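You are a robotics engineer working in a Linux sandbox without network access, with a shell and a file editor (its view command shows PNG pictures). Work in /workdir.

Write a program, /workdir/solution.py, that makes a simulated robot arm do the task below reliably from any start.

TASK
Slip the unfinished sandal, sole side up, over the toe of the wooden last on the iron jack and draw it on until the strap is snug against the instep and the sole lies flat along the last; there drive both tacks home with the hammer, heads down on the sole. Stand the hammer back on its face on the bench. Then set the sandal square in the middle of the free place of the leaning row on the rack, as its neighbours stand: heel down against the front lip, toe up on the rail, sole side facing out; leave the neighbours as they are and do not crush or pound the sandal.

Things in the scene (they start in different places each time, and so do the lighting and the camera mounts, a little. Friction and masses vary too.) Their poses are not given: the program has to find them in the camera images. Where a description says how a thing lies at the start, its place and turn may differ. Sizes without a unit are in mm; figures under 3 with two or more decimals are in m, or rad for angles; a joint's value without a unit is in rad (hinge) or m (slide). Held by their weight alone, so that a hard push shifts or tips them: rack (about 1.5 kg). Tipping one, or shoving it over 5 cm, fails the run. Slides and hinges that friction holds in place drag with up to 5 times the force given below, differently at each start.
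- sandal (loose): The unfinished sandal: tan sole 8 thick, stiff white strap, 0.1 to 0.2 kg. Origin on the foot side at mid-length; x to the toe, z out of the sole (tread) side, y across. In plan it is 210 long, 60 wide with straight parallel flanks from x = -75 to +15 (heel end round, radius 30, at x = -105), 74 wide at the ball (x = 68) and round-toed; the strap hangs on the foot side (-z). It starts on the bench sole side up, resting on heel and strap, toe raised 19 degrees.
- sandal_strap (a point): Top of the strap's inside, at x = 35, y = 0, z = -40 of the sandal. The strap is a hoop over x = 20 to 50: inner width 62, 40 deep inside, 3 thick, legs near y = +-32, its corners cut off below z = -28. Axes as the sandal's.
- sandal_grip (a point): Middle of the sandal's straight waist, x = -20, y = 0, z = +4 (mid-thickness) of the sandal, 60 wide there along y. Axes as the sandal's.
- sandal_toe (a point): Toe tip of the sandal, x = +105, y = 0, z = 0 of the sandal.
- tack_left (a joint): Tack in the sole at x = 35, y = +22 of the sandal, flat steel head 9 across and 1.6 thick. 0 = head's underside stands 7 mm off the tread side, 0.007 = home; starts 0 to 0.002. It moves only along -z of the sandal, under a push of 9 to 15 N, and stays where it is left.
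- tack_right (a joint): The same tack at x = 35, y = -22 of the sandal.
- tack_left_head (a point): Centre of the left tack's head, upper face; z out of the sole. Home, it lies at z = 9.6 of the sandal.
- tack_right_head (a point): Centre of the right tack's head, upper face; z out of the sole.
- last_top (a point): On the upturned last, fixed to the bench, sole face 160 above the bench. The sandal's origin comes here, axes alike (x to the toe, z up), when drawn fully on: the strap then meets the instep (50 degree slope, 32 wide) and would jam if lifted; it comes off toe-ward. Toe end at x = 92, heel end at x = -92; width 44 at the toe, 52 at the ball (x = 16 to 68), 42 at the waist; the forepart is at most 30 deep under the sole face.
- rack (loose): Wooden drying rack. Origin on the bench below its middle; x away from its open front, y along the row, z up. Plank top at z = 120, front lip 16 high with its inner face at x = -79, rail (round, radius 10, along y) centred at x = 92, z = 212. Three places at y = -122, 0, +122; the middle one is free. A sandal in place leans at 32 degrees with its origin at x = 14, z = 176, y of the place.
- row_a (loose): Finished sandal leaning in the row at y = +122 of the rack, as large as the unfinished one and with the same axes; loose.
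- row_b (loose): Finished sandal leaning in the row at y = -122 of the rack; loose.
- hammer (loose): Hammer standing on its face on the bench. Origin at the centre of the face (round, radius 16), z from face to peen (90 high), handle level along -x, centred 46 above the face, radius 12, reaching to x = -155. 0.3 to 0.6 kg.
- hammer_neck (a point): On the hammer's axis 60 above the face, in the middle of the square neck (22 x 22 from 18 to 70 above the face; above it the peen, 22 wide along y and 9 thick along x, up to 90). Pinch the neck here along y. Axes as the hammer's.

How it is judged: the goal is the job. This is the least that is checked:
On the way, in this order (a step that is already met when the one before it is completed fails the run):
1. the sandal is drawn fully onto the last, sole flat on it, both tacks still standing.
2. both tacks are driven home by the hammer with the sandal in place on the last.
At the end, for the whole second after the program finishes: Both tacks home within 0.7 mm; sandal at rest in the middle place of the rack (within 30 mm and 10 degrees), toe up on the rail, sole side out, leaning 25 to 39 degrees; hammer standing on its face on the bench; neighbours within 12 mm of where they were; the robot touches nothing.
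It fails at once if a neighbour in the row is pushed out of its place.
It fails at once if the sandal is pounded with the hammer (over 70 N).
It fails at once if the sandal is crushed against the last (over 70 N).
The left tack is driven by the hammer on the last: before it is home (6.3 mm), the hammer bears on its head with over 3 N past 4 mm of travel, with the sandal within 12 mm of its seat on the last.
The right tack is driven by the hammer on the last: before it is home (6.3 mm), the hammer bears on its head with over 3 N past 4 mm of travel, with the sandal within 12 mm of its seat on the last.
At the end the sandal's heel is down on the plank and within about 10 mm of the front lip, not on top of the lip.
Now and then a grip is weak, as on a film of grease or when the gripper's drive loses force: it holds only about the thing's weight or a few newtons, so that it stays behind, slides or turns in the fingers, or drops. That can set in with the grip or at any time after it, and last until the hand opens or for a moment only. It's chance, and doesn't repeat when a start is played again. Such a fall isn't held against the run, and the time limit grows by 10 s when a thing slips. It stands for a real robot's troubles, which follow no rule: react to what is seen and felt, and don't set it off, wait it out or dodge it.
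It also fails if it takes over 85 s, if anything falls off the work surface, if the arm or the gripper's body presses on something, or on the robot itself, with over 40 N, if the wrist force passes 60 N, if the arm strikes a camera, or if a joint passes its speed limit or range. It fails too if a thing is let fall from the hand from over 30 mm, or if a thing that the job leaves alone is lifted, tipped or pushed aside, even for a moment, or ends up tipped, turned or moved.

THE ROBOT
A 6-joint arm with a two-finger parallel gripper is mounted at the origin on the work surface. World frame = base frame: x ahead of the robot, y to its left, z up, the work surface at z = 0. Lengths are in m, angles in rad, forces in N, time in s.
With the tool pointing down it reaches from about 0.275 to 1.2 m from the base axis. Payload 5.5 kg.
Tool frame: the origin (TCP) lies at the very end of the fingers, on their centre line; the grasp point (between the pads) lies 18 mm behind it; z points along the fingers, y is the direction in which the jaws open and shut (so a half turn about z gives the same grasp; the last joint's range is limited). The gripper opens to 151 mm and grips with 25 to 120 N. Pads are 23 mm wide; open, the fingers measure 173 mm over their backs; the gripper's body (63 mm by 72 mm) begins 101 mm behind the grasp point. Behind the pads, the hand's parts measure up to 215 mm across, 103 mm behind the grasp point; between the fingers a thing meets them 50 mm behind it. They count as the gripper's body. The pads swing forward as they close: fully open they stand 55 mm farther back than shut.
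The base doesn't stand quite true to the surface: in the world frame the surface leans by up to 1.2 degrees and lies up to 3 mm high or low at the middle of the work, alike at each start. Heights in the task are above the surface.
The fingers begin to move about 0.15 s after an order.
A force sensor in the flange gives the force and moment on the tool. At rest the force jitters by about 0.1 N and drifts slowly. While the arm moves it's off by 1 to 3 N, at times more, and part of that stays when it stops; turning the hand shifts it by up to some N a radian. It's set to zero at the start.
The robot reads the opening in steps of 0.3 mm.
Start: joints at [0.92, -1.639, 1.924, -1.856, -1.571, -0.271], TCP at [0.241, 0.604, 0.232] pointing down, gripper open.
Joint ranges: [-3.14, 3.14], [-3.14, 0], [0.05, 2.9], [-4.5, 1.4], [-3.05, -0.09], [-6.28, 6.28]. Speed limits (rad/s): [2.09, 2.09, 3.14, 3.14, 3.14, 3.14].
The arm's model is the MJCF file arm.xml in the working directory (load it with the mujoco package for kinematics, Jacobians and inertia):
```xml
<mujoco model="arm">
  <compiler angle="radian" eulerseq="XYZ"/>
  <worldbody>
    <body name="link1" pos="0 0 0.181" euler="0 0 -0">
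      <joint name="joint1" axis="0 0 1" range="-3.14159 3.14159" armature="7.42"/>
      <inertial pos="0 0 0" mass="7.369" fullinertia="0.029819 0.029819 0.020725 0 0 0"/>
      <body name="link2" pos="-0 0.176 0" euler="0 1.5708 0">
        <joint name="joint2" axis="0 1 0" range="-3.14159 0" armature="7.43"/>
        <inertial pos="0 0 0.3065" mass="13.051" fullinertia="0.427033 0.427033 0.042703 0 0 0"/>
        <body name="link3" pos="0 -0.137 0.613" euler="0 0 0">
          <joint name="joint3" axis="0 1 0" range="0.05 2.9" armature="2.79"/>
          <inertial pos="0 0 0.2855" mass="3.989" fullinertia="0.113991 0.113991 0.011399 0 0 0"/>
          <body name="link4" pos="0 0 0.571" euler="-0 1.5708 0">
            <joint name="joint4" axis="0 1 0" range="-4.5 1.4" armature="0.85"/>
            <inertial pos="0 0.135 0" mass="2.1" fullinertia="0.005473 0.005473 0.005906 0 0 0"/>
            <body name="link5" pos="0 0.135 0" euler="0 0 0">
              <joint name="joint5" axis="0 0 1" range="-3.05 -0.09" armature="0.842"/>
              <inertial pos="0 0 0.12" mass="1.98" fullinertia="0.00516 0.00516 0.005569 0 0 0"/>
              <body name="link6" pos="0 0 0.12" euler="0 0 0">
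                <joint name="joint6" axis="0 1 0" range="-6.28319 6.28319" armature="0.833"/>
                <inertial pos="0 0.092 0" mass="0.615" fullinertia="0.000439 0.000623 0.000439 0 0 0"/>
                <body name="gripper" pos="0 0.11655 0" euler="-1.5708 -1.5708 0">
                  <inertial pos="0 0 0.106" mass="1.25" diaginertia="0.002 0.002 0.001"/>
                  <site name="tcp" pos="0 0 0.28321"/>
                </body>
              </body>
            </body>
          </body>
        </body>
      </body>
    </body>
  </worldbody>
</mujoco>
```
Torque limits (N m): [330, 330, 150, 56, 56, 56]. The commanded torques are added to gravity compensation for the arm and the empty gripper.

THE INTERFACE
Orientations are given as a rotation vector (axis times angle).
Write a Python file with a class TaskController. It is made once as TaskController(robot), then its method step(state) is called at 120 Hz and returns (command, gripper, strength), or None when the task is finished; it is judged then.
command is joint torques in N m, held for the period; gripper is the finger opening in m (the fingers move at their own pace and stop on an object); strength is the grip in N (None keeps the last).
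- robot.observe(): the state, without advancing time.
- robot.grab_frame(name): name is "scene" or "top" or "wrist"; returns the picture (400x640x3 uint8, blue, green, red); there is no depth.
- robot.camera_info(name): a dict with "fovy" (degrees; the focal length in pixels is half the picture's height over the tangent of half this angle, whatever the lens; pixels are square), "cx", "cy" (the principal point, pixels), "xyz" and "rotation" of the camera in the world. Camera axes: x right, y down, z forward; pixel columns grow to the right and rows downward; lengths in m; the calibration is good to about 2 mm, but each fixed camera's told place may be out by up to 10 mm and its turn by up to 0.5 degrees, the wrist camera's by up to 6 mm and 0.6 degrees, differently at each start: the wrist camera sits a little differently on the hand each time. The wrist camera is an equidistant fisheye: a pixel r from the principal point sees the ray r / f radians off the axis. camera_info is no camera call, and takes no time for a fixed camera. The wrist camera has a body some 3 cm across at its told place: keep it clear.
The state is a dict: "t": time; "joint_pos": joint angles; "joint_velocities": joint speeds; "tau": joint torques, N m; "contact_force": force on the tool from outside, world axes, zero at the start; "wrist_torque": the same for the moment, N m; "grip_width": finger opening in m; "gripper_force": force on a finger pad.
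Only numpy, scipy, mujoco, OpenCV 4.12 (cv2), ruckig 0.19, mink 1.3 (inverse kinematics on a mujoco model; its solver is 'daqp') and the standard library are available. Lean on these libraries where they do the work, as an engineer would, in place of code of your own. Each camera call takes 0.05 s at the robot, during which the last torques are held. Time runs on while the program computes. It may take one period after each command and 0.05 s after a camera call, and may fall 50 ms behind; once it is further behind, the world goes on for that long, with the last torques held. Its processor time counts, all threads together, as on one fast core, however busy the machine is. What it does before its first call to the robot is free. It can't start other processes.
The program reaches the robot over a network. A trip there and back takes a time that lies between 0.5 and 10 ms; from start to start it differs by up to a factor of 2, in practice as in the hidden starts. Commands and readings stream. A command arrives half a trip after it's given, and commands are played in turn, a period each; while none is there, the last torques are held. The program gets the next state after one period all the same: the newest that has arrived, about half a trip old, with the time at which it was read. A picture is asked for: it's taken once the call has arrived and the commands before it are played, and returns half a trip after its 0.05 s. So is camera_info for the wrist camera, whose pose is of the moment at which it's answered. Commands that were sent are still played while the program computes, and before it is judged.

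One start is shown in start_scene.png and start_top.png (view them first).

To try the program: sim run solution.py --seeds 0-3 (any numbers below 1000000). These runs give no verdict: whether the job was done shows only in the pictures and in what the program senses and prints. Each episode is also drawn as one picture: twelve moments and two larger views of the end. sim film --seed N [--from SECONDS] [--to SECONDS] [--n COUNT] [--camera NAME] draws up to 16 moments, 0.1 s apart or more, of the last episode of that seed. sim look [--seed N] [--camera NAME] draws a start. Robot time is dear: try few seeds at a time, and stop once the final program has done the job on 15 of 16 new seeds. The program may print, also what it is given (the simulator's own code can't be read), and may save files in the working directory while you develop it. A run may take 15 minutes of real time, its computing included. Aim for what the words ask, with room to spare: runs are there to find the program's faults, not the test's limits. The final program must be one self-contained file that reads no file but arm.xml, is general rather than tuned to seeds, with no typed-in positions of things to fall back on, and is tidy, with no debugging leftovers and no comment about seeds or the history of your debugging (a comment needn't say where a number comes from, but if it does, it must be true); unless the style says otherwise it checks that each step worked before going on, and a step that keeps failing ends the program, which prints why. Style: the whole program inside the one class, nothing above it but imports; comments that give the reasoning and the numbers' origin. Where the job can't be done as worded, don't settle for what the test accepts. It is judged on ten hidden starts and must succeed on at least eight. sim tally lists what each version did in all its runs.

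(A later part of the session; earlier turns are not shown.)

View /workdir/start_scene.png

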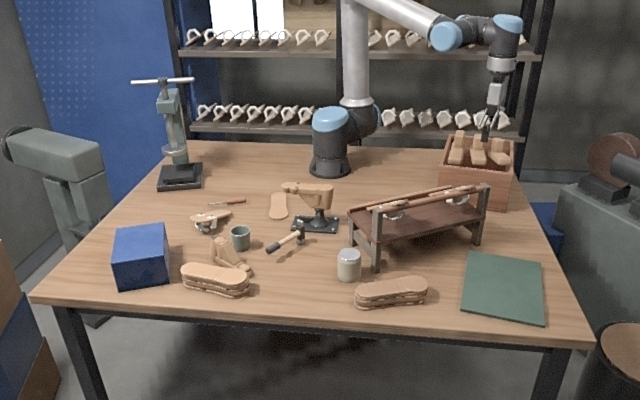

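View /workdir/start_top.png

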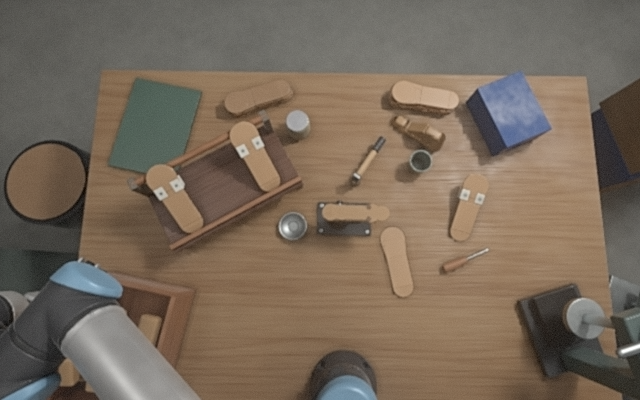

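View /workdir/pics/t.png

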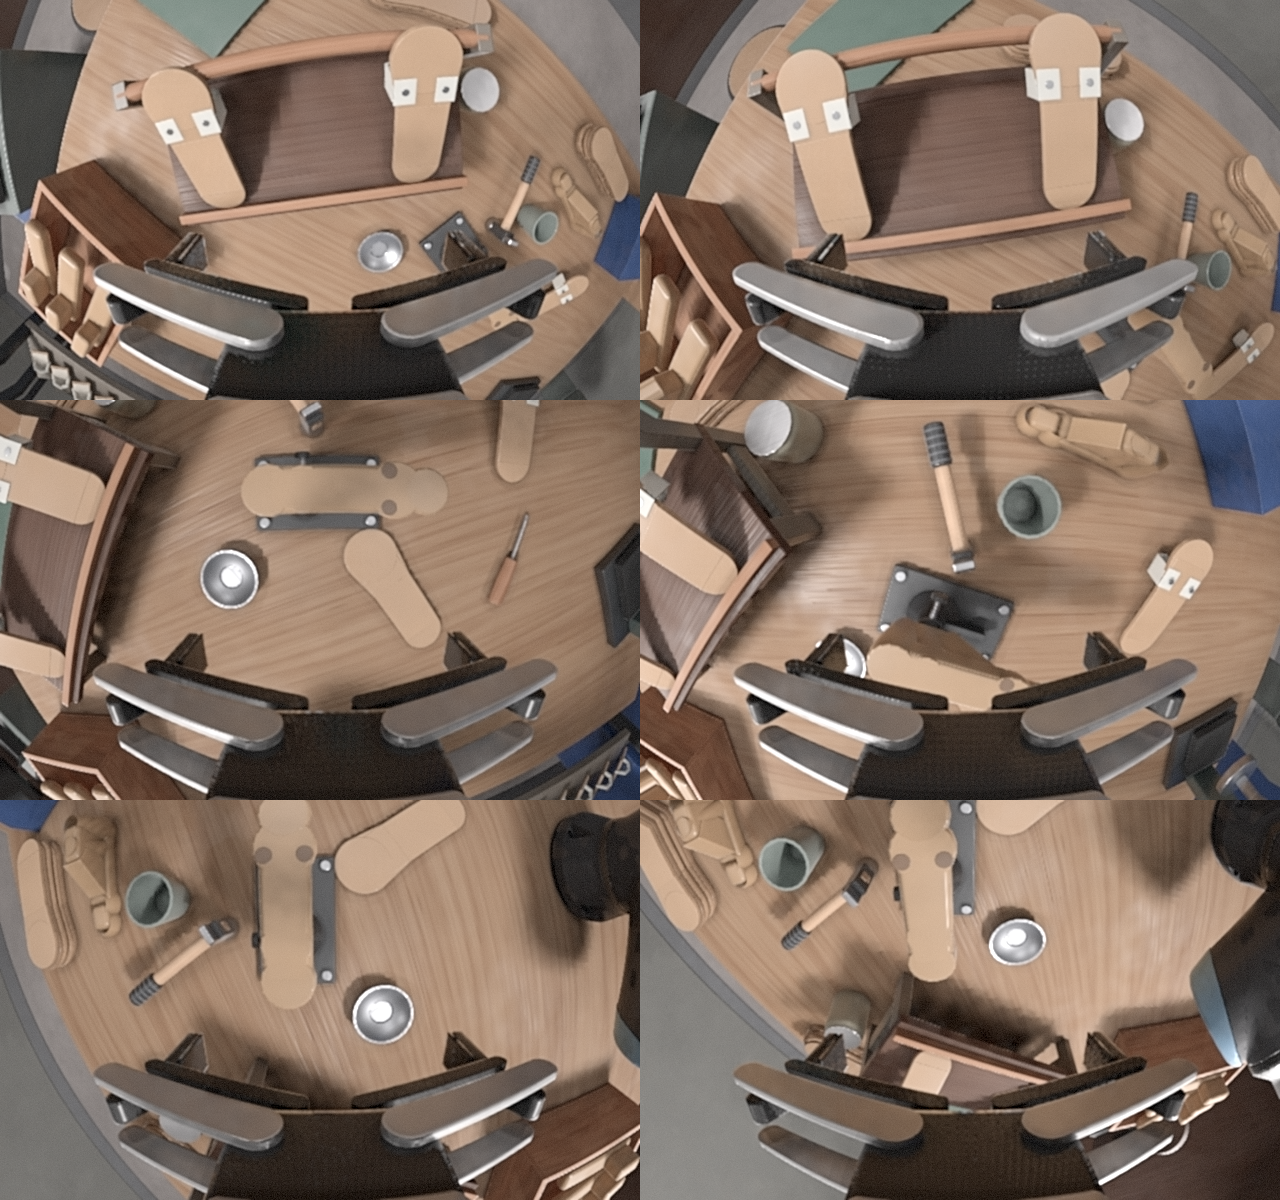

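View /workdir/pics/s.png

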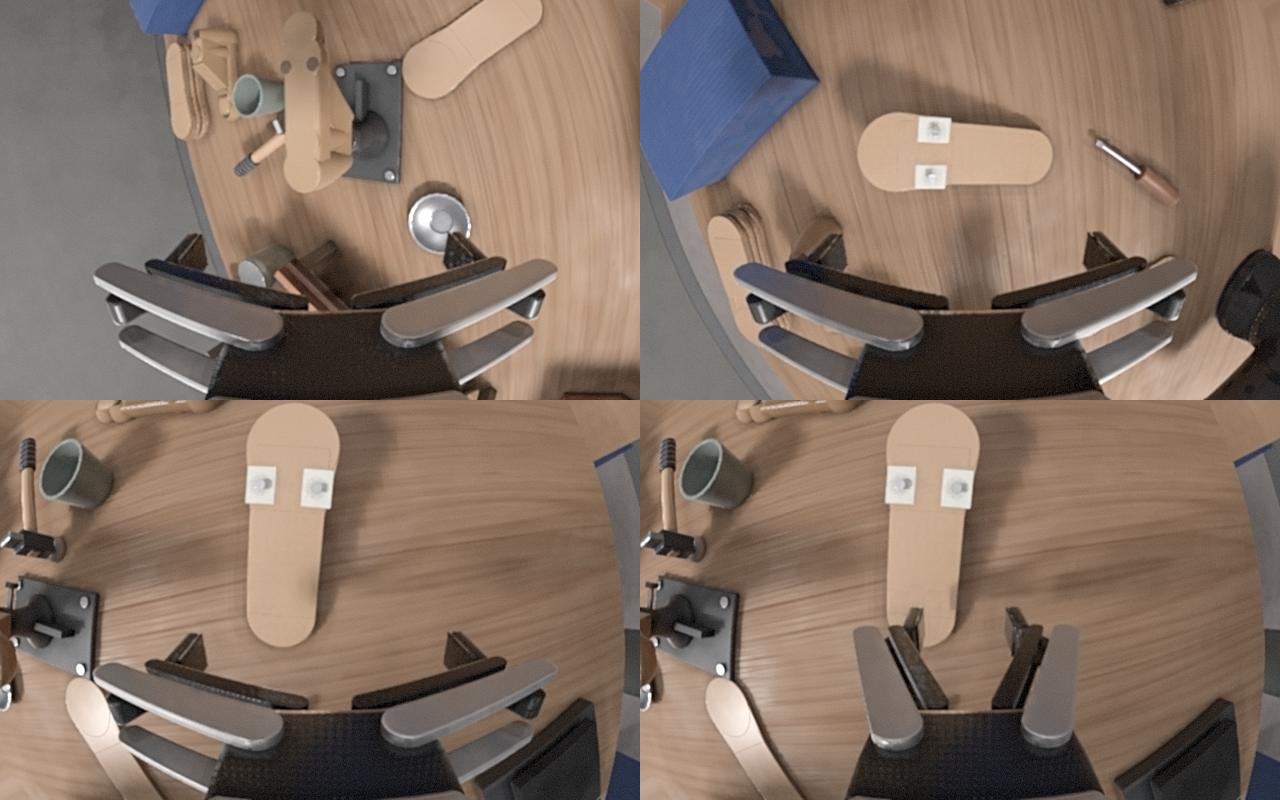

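```bash
cd /workdir; cat > dev/a2.py <<'E'
import numpy as np, pickle, cv2
L,S=pickle.load(open('data/p1.pkl','rb'))
def z(k,x0,y0,w,h,f): return cv2.resize(S[k][2][y0:y0+h,x0:x0+w],None,fx=f,fy=f,interpolation=cv2.INTER_CUBIC)
cv2.imwrite('pics/t.png',np.vstack([z(5,220,30,250,120,5),np.hstack([z(7,230,0,125,220,5),z(9,275,0,125,220,5)])]))
cv2.imwrite('pics/s.png',np.vstack([z(10,200,95,240,110,5),np.hstack([z(6,260,10,100,170,5),z(7,110,60,140,170,5)])]))
E
python3 dev/a2.py
```

View /workdir/pics/t.png

View /workdir/pics/s.png

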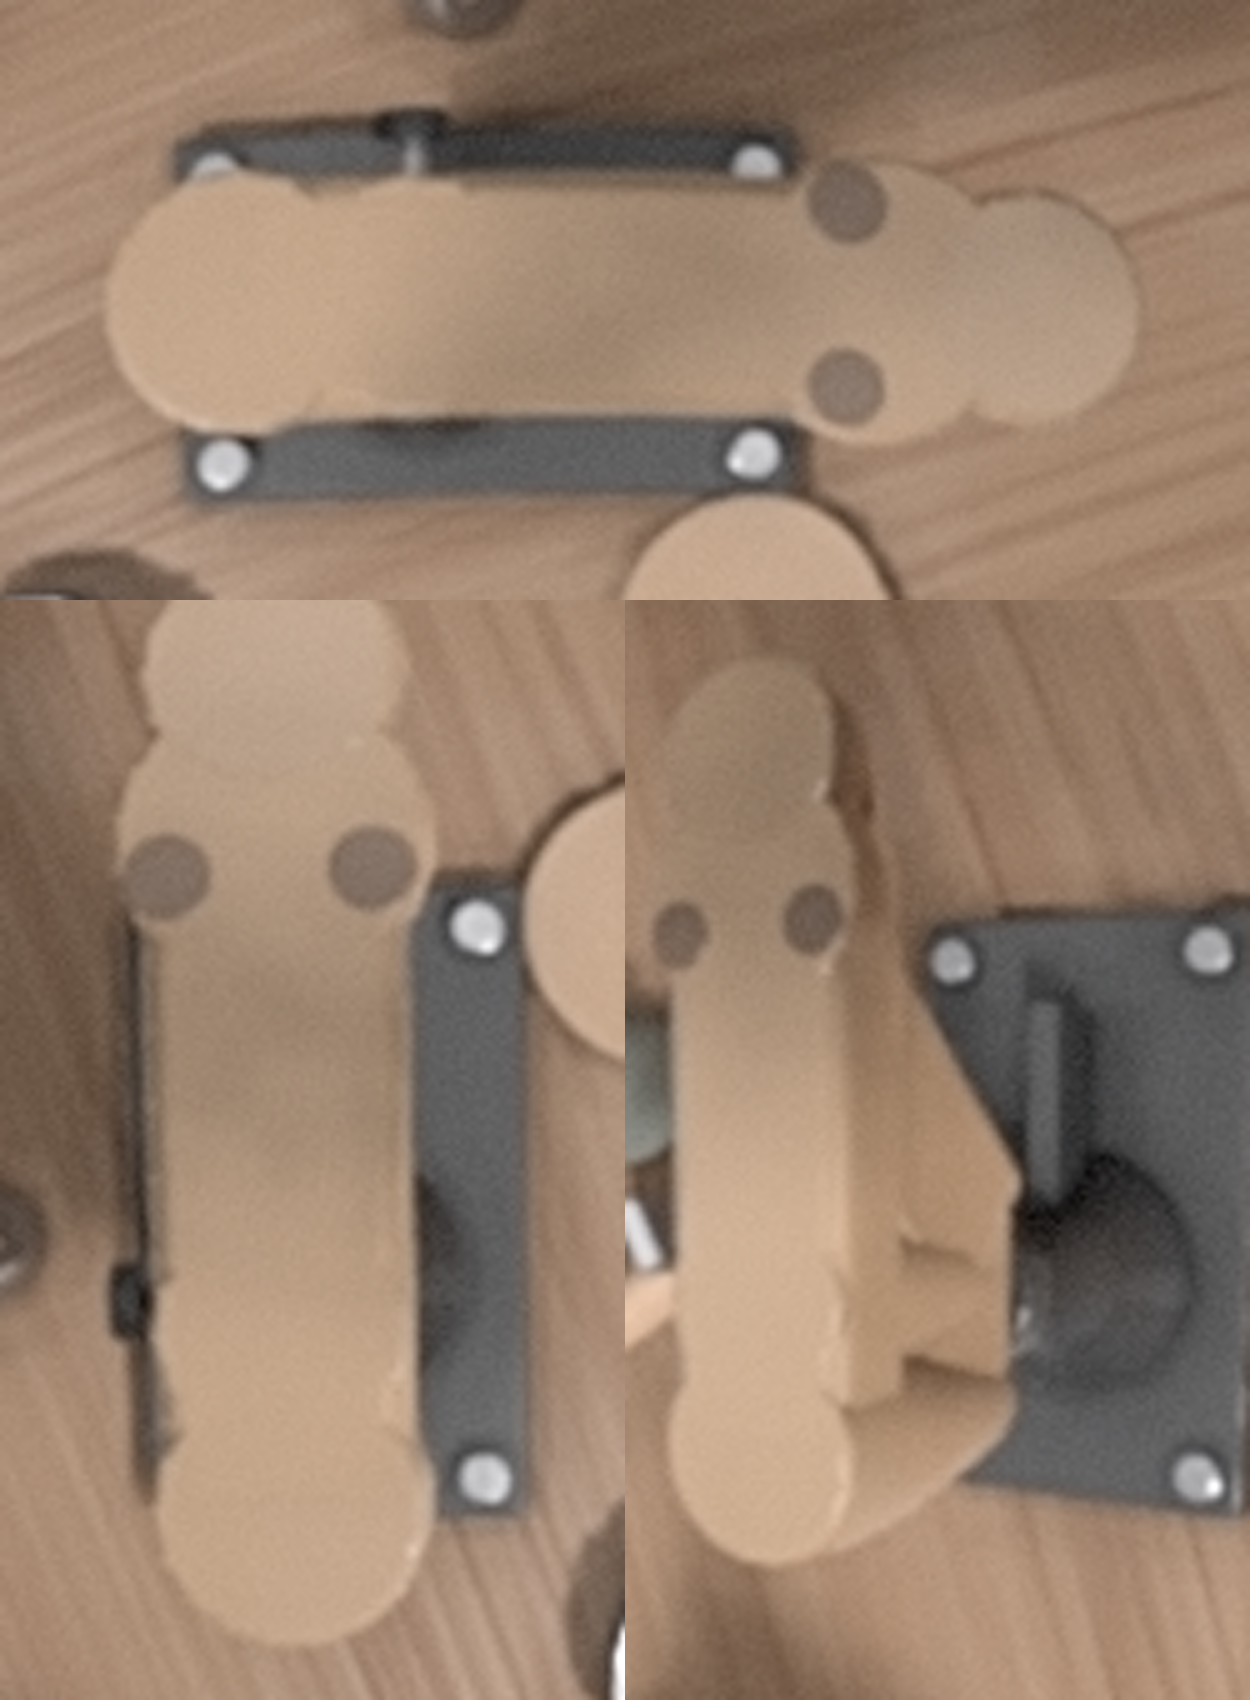

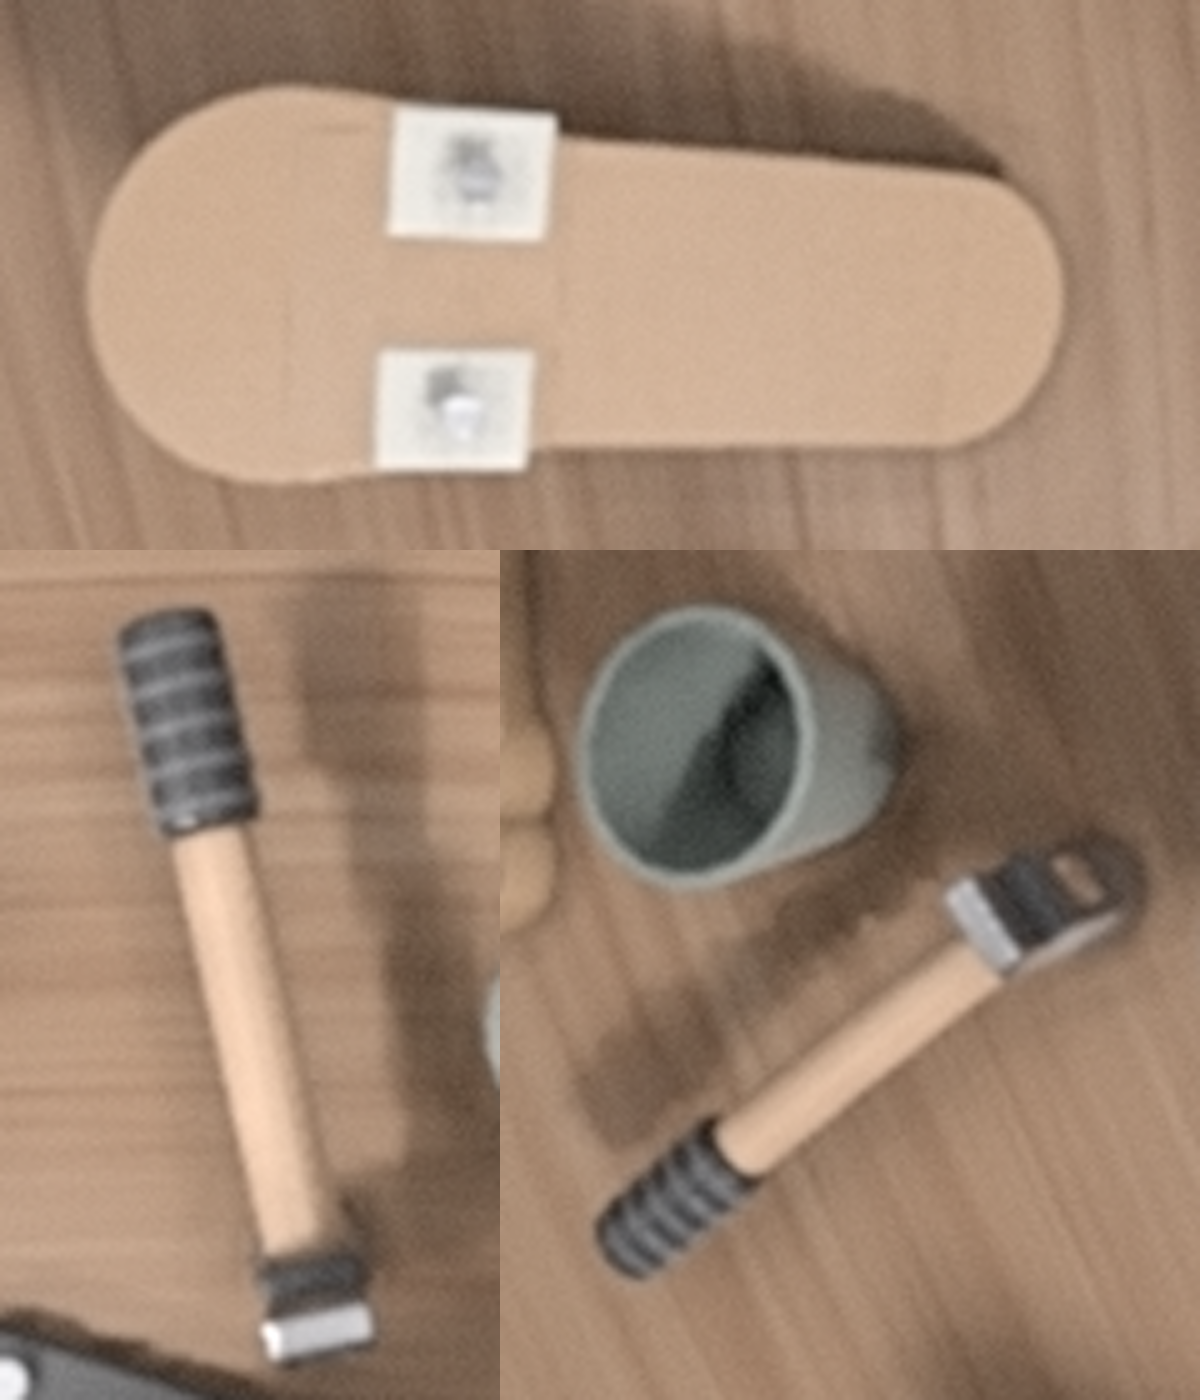

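```bash
cd /workdir; cat > dev/a3.py <<'E'
import numpy as np, pickle, cv2
from scipy.spatial.transform import Rotation as Ro
from scipy.optimize import least_squares
np.set_printoptions(precision=4,suppress=True,linewidth=200)
L,S=pickle.load(open('data/p1.pkl','rb'))
def px(x0,y0,X,Y): return np.array([x0+(X+.5)/5-.5,y0+(Y+.5)/5-.5])
obs=[(5,'dl',px(220,30,848,205)),(5,'dr',px(220,30,846,387)),(5,'brh',px(220,30,224,464)),(5,'brt',px(220,30,753,453)),
(7,'dl',px(230,0,166,278)),(7,'dr',px(230,0,371,268)),(7,'brt',px(230,0,477,327)),(7,'brh',px(230,0,485,878)),
(9,'dl',px(275,0,55,336)),(9,'dr',px(275,0,188,318)),(9,'blt',px(275,0,327,360)),(9,'brt',px(275,0,584,350)),(9,'brh',px(275,0,572,878)),
(8,'dl',np.array([261.,61.5])),(8,'dr',np.array([304.5,59.])),(8,'brt',np.array([325.,8])),(8,'brh',np.array([326.,109.5])),
(6,'peen',px(260,10,318,782)),(7,'peen',px(110,60,483,372)),(6,'blh',np.array([260.5,176])),(6,'blt',np.array([364.5,209])),(5,'blh',px(220,30,216,176)),(5,'blt',px(220,30,757,168))]
names=sorted({o[1] for o in obs})
def cam(k,c):
    i=S[k][3]; R=Ro.from_rotvec(i['rotation']).as_matrix(); Rt=S[k][4][1]
    return i['xyz']+Rt@c[:3], R@Ro.from_rotvec(c[3:]).as_matrix(), 200/np.tan(np.radians(i['fovy']/2)), np.array([i['cx'],i['cy']])
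def proj(k,c,P):
    p,R,f,cc=cam(k,c); v=(P-p)@R; r=np.hypot(v[0],v[1]); return cc+f*np.arctan2(r,v[2])*v[:2]/r
def res(x):
    P=dict(zip(names,x[6:].reshape(-1,3)))
    return np.r_[np.concatenate([proj(k,x[:6],P[n])-u for k,n,u in obs]),x[:3]/.01*.3,x[3:6]/.01*.3]
r=least_squares(res,np.r_[np.zeros(6),np.tile([.47,-.04,.08],len(names))],x_scale=.001)
print(r.x[:6],r.fun.round(2)); c=r.x[:6]
P=dict(zip(names,r.x[6:].reshape(-1,3))); print(P)
ex=P['brt']-P['brh']+P['blt']-P['blh']; ex/=np.linalg.norm(ex); ey=P['blt']-P['brt']+P['blh']-P['brh']; ez=np.cross(ex,ey); ez/=np.linalg.norm(ez); R=np.c_[ex,np.cross(ez,ex),ez]; print(R)
o=(P['dl']+P['dr'])/2-R@[.035,0,0]
for n in names: print(n,(P[n]-o)@R*1e3)
def rect(k,o,R,z,ext,sc=5000):
    xs=np.arange(ext[0],ext[1],1/sc); ys=np.arange(ext[3],ext[2],-1/sc); X,Y=np.meshgrid(xs,ys)
    W=o+np.stack([X,Y,0*X+z],-1)@R.T; p,Rc,f,cc=cam(k,c); v=(W-p)@Rc; r=np.hypot(v[...,0],v[...,1]); uv=cc+(f*np.arctan2(r,v[...,2])/r)[...,None]*v[...,:2]
    im=cv2.remap(S[k][2],uv.astype(np.float32),None,cv2.INTER_CUBIC)
    for x in np.arange(np.ceil(ext[0]*100),ext[1]*100):
        for y in np.arange(np.ceil(ext[2]*100),ext[3]*100):
            cv2.circle(im,(int(round((x/100-ext[0])*sc)),int(round((ext[3]-y/100)*sc))),3 if x==0 or y==0 else 1,(255,0,0),-1)
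    return im
cv2.imwrite('pics/t.png',np.vstack([rect(5,o,R,0,[-.12,.12,-.04,.04]),rect(7,o,R,0,[-.12,.12,-.04,.04]),rect(9,o,R,-.152,[-.12,.12,-.06,.06])]))
E
python3 dev/a3.py
```

View /workdir/pics/t.png

```text
[ 0.0036 -0.002   0.0013  0.0026  0.0076  0.0045] [-0.26 -0.21  0.02  0.28 -0.02 -0.04  0.13 -0.03  0.32 -0.14  0.6  -0.11 -0.02  0.17  0.15 -0.02 -0.14 -0.09  0.07  0.16  0.01 -0.16 -0.28  0.3  -0.08  0.07 -0.06 -0.05 -0.86  0.04  0.27 -0.32 -0.05
 -0.09  0.27  0.01  0.11  0.27  0.05  0.01 -0.17  0.01 -0.05  0.01  0.01 -0.09  0.11 -0.06  0.04  0.08  0.23  0.14]
{'blh': array([0.5619, 0.007 , 0.0138]), 'blt': array([ 0.5161, -0.1255,  0.0099]), 'brh': array([0.4898, 0.0327, 0.0115]), 'brt': array([ 0.4442, -0.0994,  0.0093]), 'dl': array([ 0.4952, -0.1083,  0.1556]), 'dr': array([ 0.4649, -0.0978,  0.1551]), 'peen': array([ 0.5886, -0.0708,  0.0865])}
[[-0.3267  0.9448 -0.0254]
 [-0.9449 -0.3271 -0.0145]
 [-0.022   0.0193  0.9996]]
blh [ -92.6399   38.6237 -145.173 ]
blt [  47.6969   38.5999 -145.9513]
brh [ -93.2751  -37.9252 -145.9513]
brt [  46.5122  -37.9015 -145.173 ]
dl [35.0137 16.0269 -0.026 ]
dr [ 34.9863 -16.0269   0.026 ]
peen [-29.4374  90.7008 -72.0704]
```

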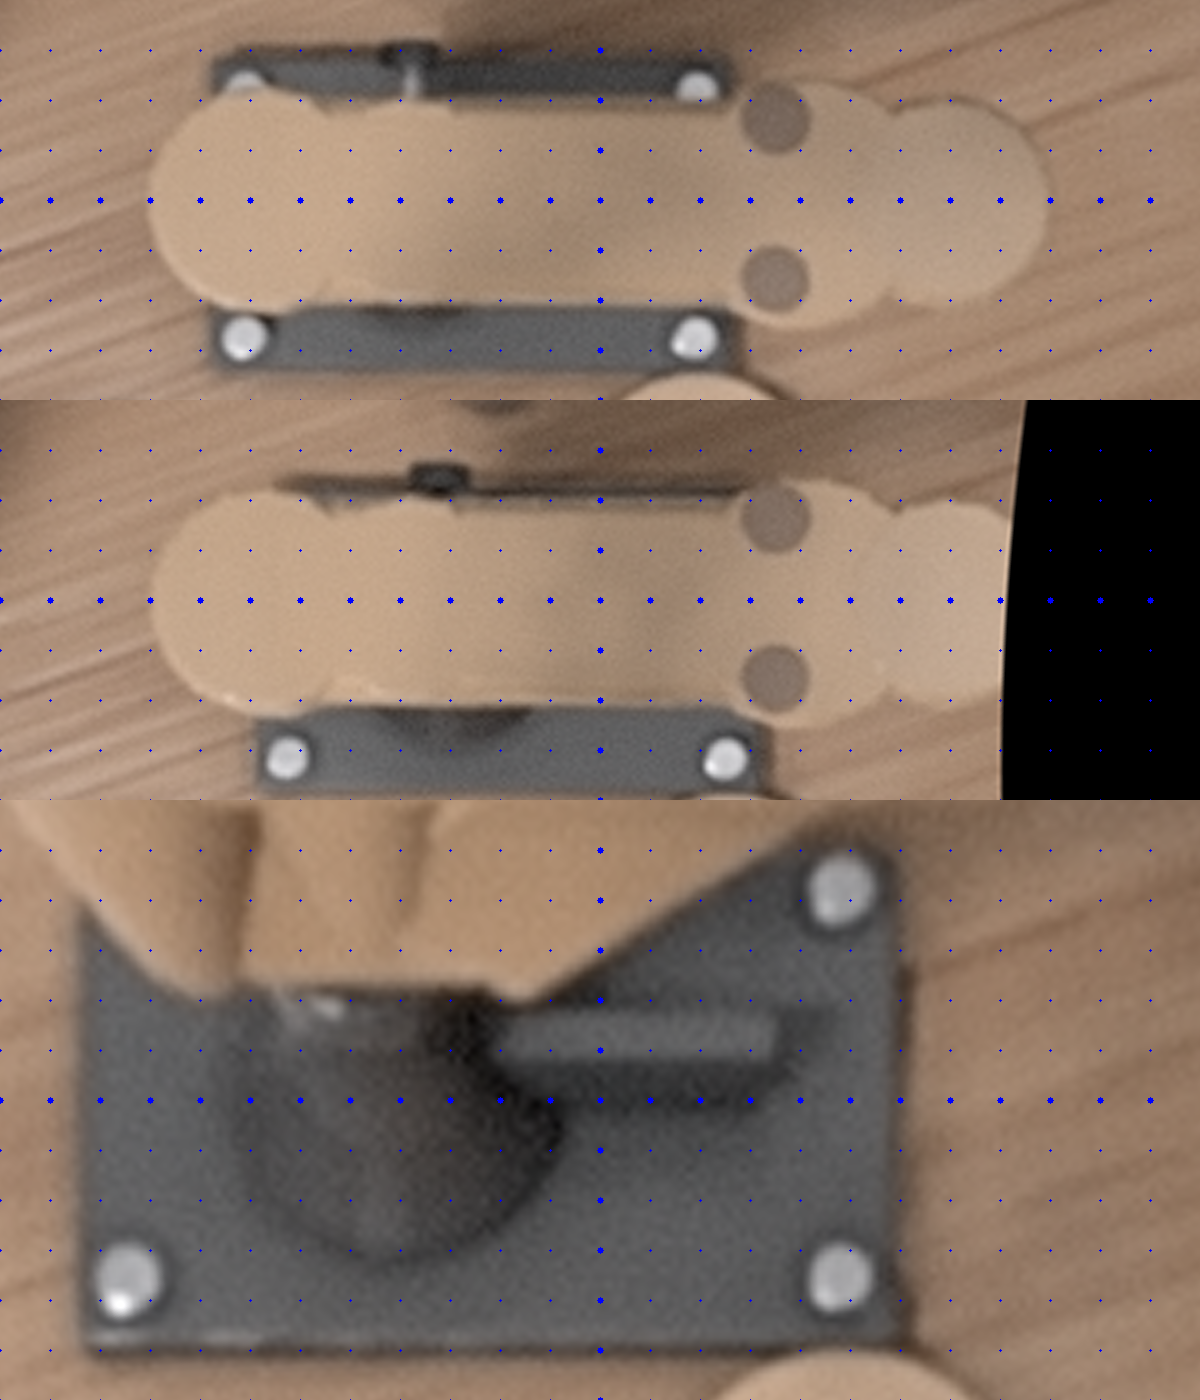

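```bash
cd /workdir; cat >> dev/a3.py <<'E'
def tri(o): return least_squares(lambda P:np.concatenate([proj(k,c,P)-np.array(u) for k,u in o]),[.5,0,.1],x_scale=.001)
def tabs(l,r,up):
    a,b=tri(l),tri(r); print(a.x,b.x,a.fun,b.fun); return a.x,b.x
# sandal from tack tab centres
a,b=tabs([(10,px(200,95,472,173)),(11,(260.5,85))],[(10,px(200,95,455,410)),(11,(317.5,89))],0)
a,b=tabs([(10,px(200,95,455,410)),(11,(260.5,85))],[(10,px(200,95,472,173)),(11,(317.5,89))],0)
ey=(a-b)/np.linalg.norm(a-b); ey[2]=0; h=np.cross(ey,[0,0,1]); ex=h*np.cos(.33)+np.array([0,0,np.sin(.33)]); Rs=np.c_[ex,ey,np.cross(ex,ey)]; os_=(a+b)/2-Rs@[.035,0,0]
ims=[rect(11,os_,Rs,0,[-.12,.12,-.045,.045])]
pe=P['peen']; g=tri([(6,px(260,10,205,280)),(7,px(110,60,238,598))]).x; print(g,pe)
ex=pe-g; ex[2]=0; ex/=np.linalg.norm(ex); Rh=np.c_[ex,np.cross([0,0,1],ex),[0,0,1]]
ims+=[rect(k,pe-[0,0,.09],Rh,z,[-.19,.05,-.025,.025]) for k,z in((6,.046),(7,.046),(6,.09),(7,.09))]
cv2.imwrite('pics/t.png',np.vstack(ims))
A=tabs([(3,(170,132)),(4,(156.5,125.5))],[(3,(206.5,123.5)),(4,(196.5,116))],0); B=tabs([(3,(405.5,92)),(4,(409,84.5))],[(3,(445.5,90)),(4,(450,83))],0)
A=sum(A)/2;B=sum(B)/2; ey=(A-B); print(np.linalg.norm(ey)); ey/=np.linalg.norm(ey); ex=np.cross(ey,R[:,2]*0+[0,0,1]); Rr=np.c_[ex,ey,np.cross(ex,ey)]
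o=(A+B)/2-Rr@[.014+.035*.848-.009*.53,0,.176+.035*.53+.009*.848]; print(o)
Q=np.c_[Rr[:,1]*-1,Rr[:,0],Rr[:,2]]
cv2.imwrite('pics/s.png',np.vstack([rect(k,o,Q,z,[-.22,.22,a,b],3000) for k,z,a,b in((3,.136,-.11,-.04),(4,.136,-.11,-.04),(3,.212,.05,.13),(4,.212,.05,.13),(3,.12,.05,.13),(4,.12,.05,.13))]))
E
python3 dev/a3.py | tail -12
```

View /workdir/pics/t.png

View /workdir/pics/s.png

```text
brh [ -93.2751  -37.9252 -145.9513]
brt [  46.5122  -37.9015 -145.173 ]
dl [35.0137 16.0269 -0.026 ]
dr [ 34.9863 -16.0269   0.026 ]
peen [-29.4374  90.7008 -72.0704]
[ 0.5682 -0.3625  0.0328] [ 0.5581 -0.3731  0.0647] [-4.1622 27.3375 22.9212  4.8056] [  4.8128 -27.5733 -22.621   -5.1518]
[ 0.5692 -0.3459  0.05  ] [ 0.5574 -0.3899  0.0481] [ 0.0047 -0.0449 -0.0373 -0.0065] [ 0.0239 -0.1078 -0.0898 -0.0235]
[ 0.693  -0.0473  0.0458] [ 0.5886 -0.0708  0.0865]
[0.5067 0.4609 0.1991] [0.534  0.426  0.1994] [-0.0598  0.0152  0.0575 -0.0022] [-0.076   0.0145  0.0717 -0.0017]
[0.6615 0.2654 0.2008] [0.688  0.2302 0.2019] [-0.2041 -0.0254  0.1979 -0.0007] [ 0.0431  0.0076 -0.0428  0.0003]
0.24925379447203025
[ 0.5681  0.3202 -0.0019]
```

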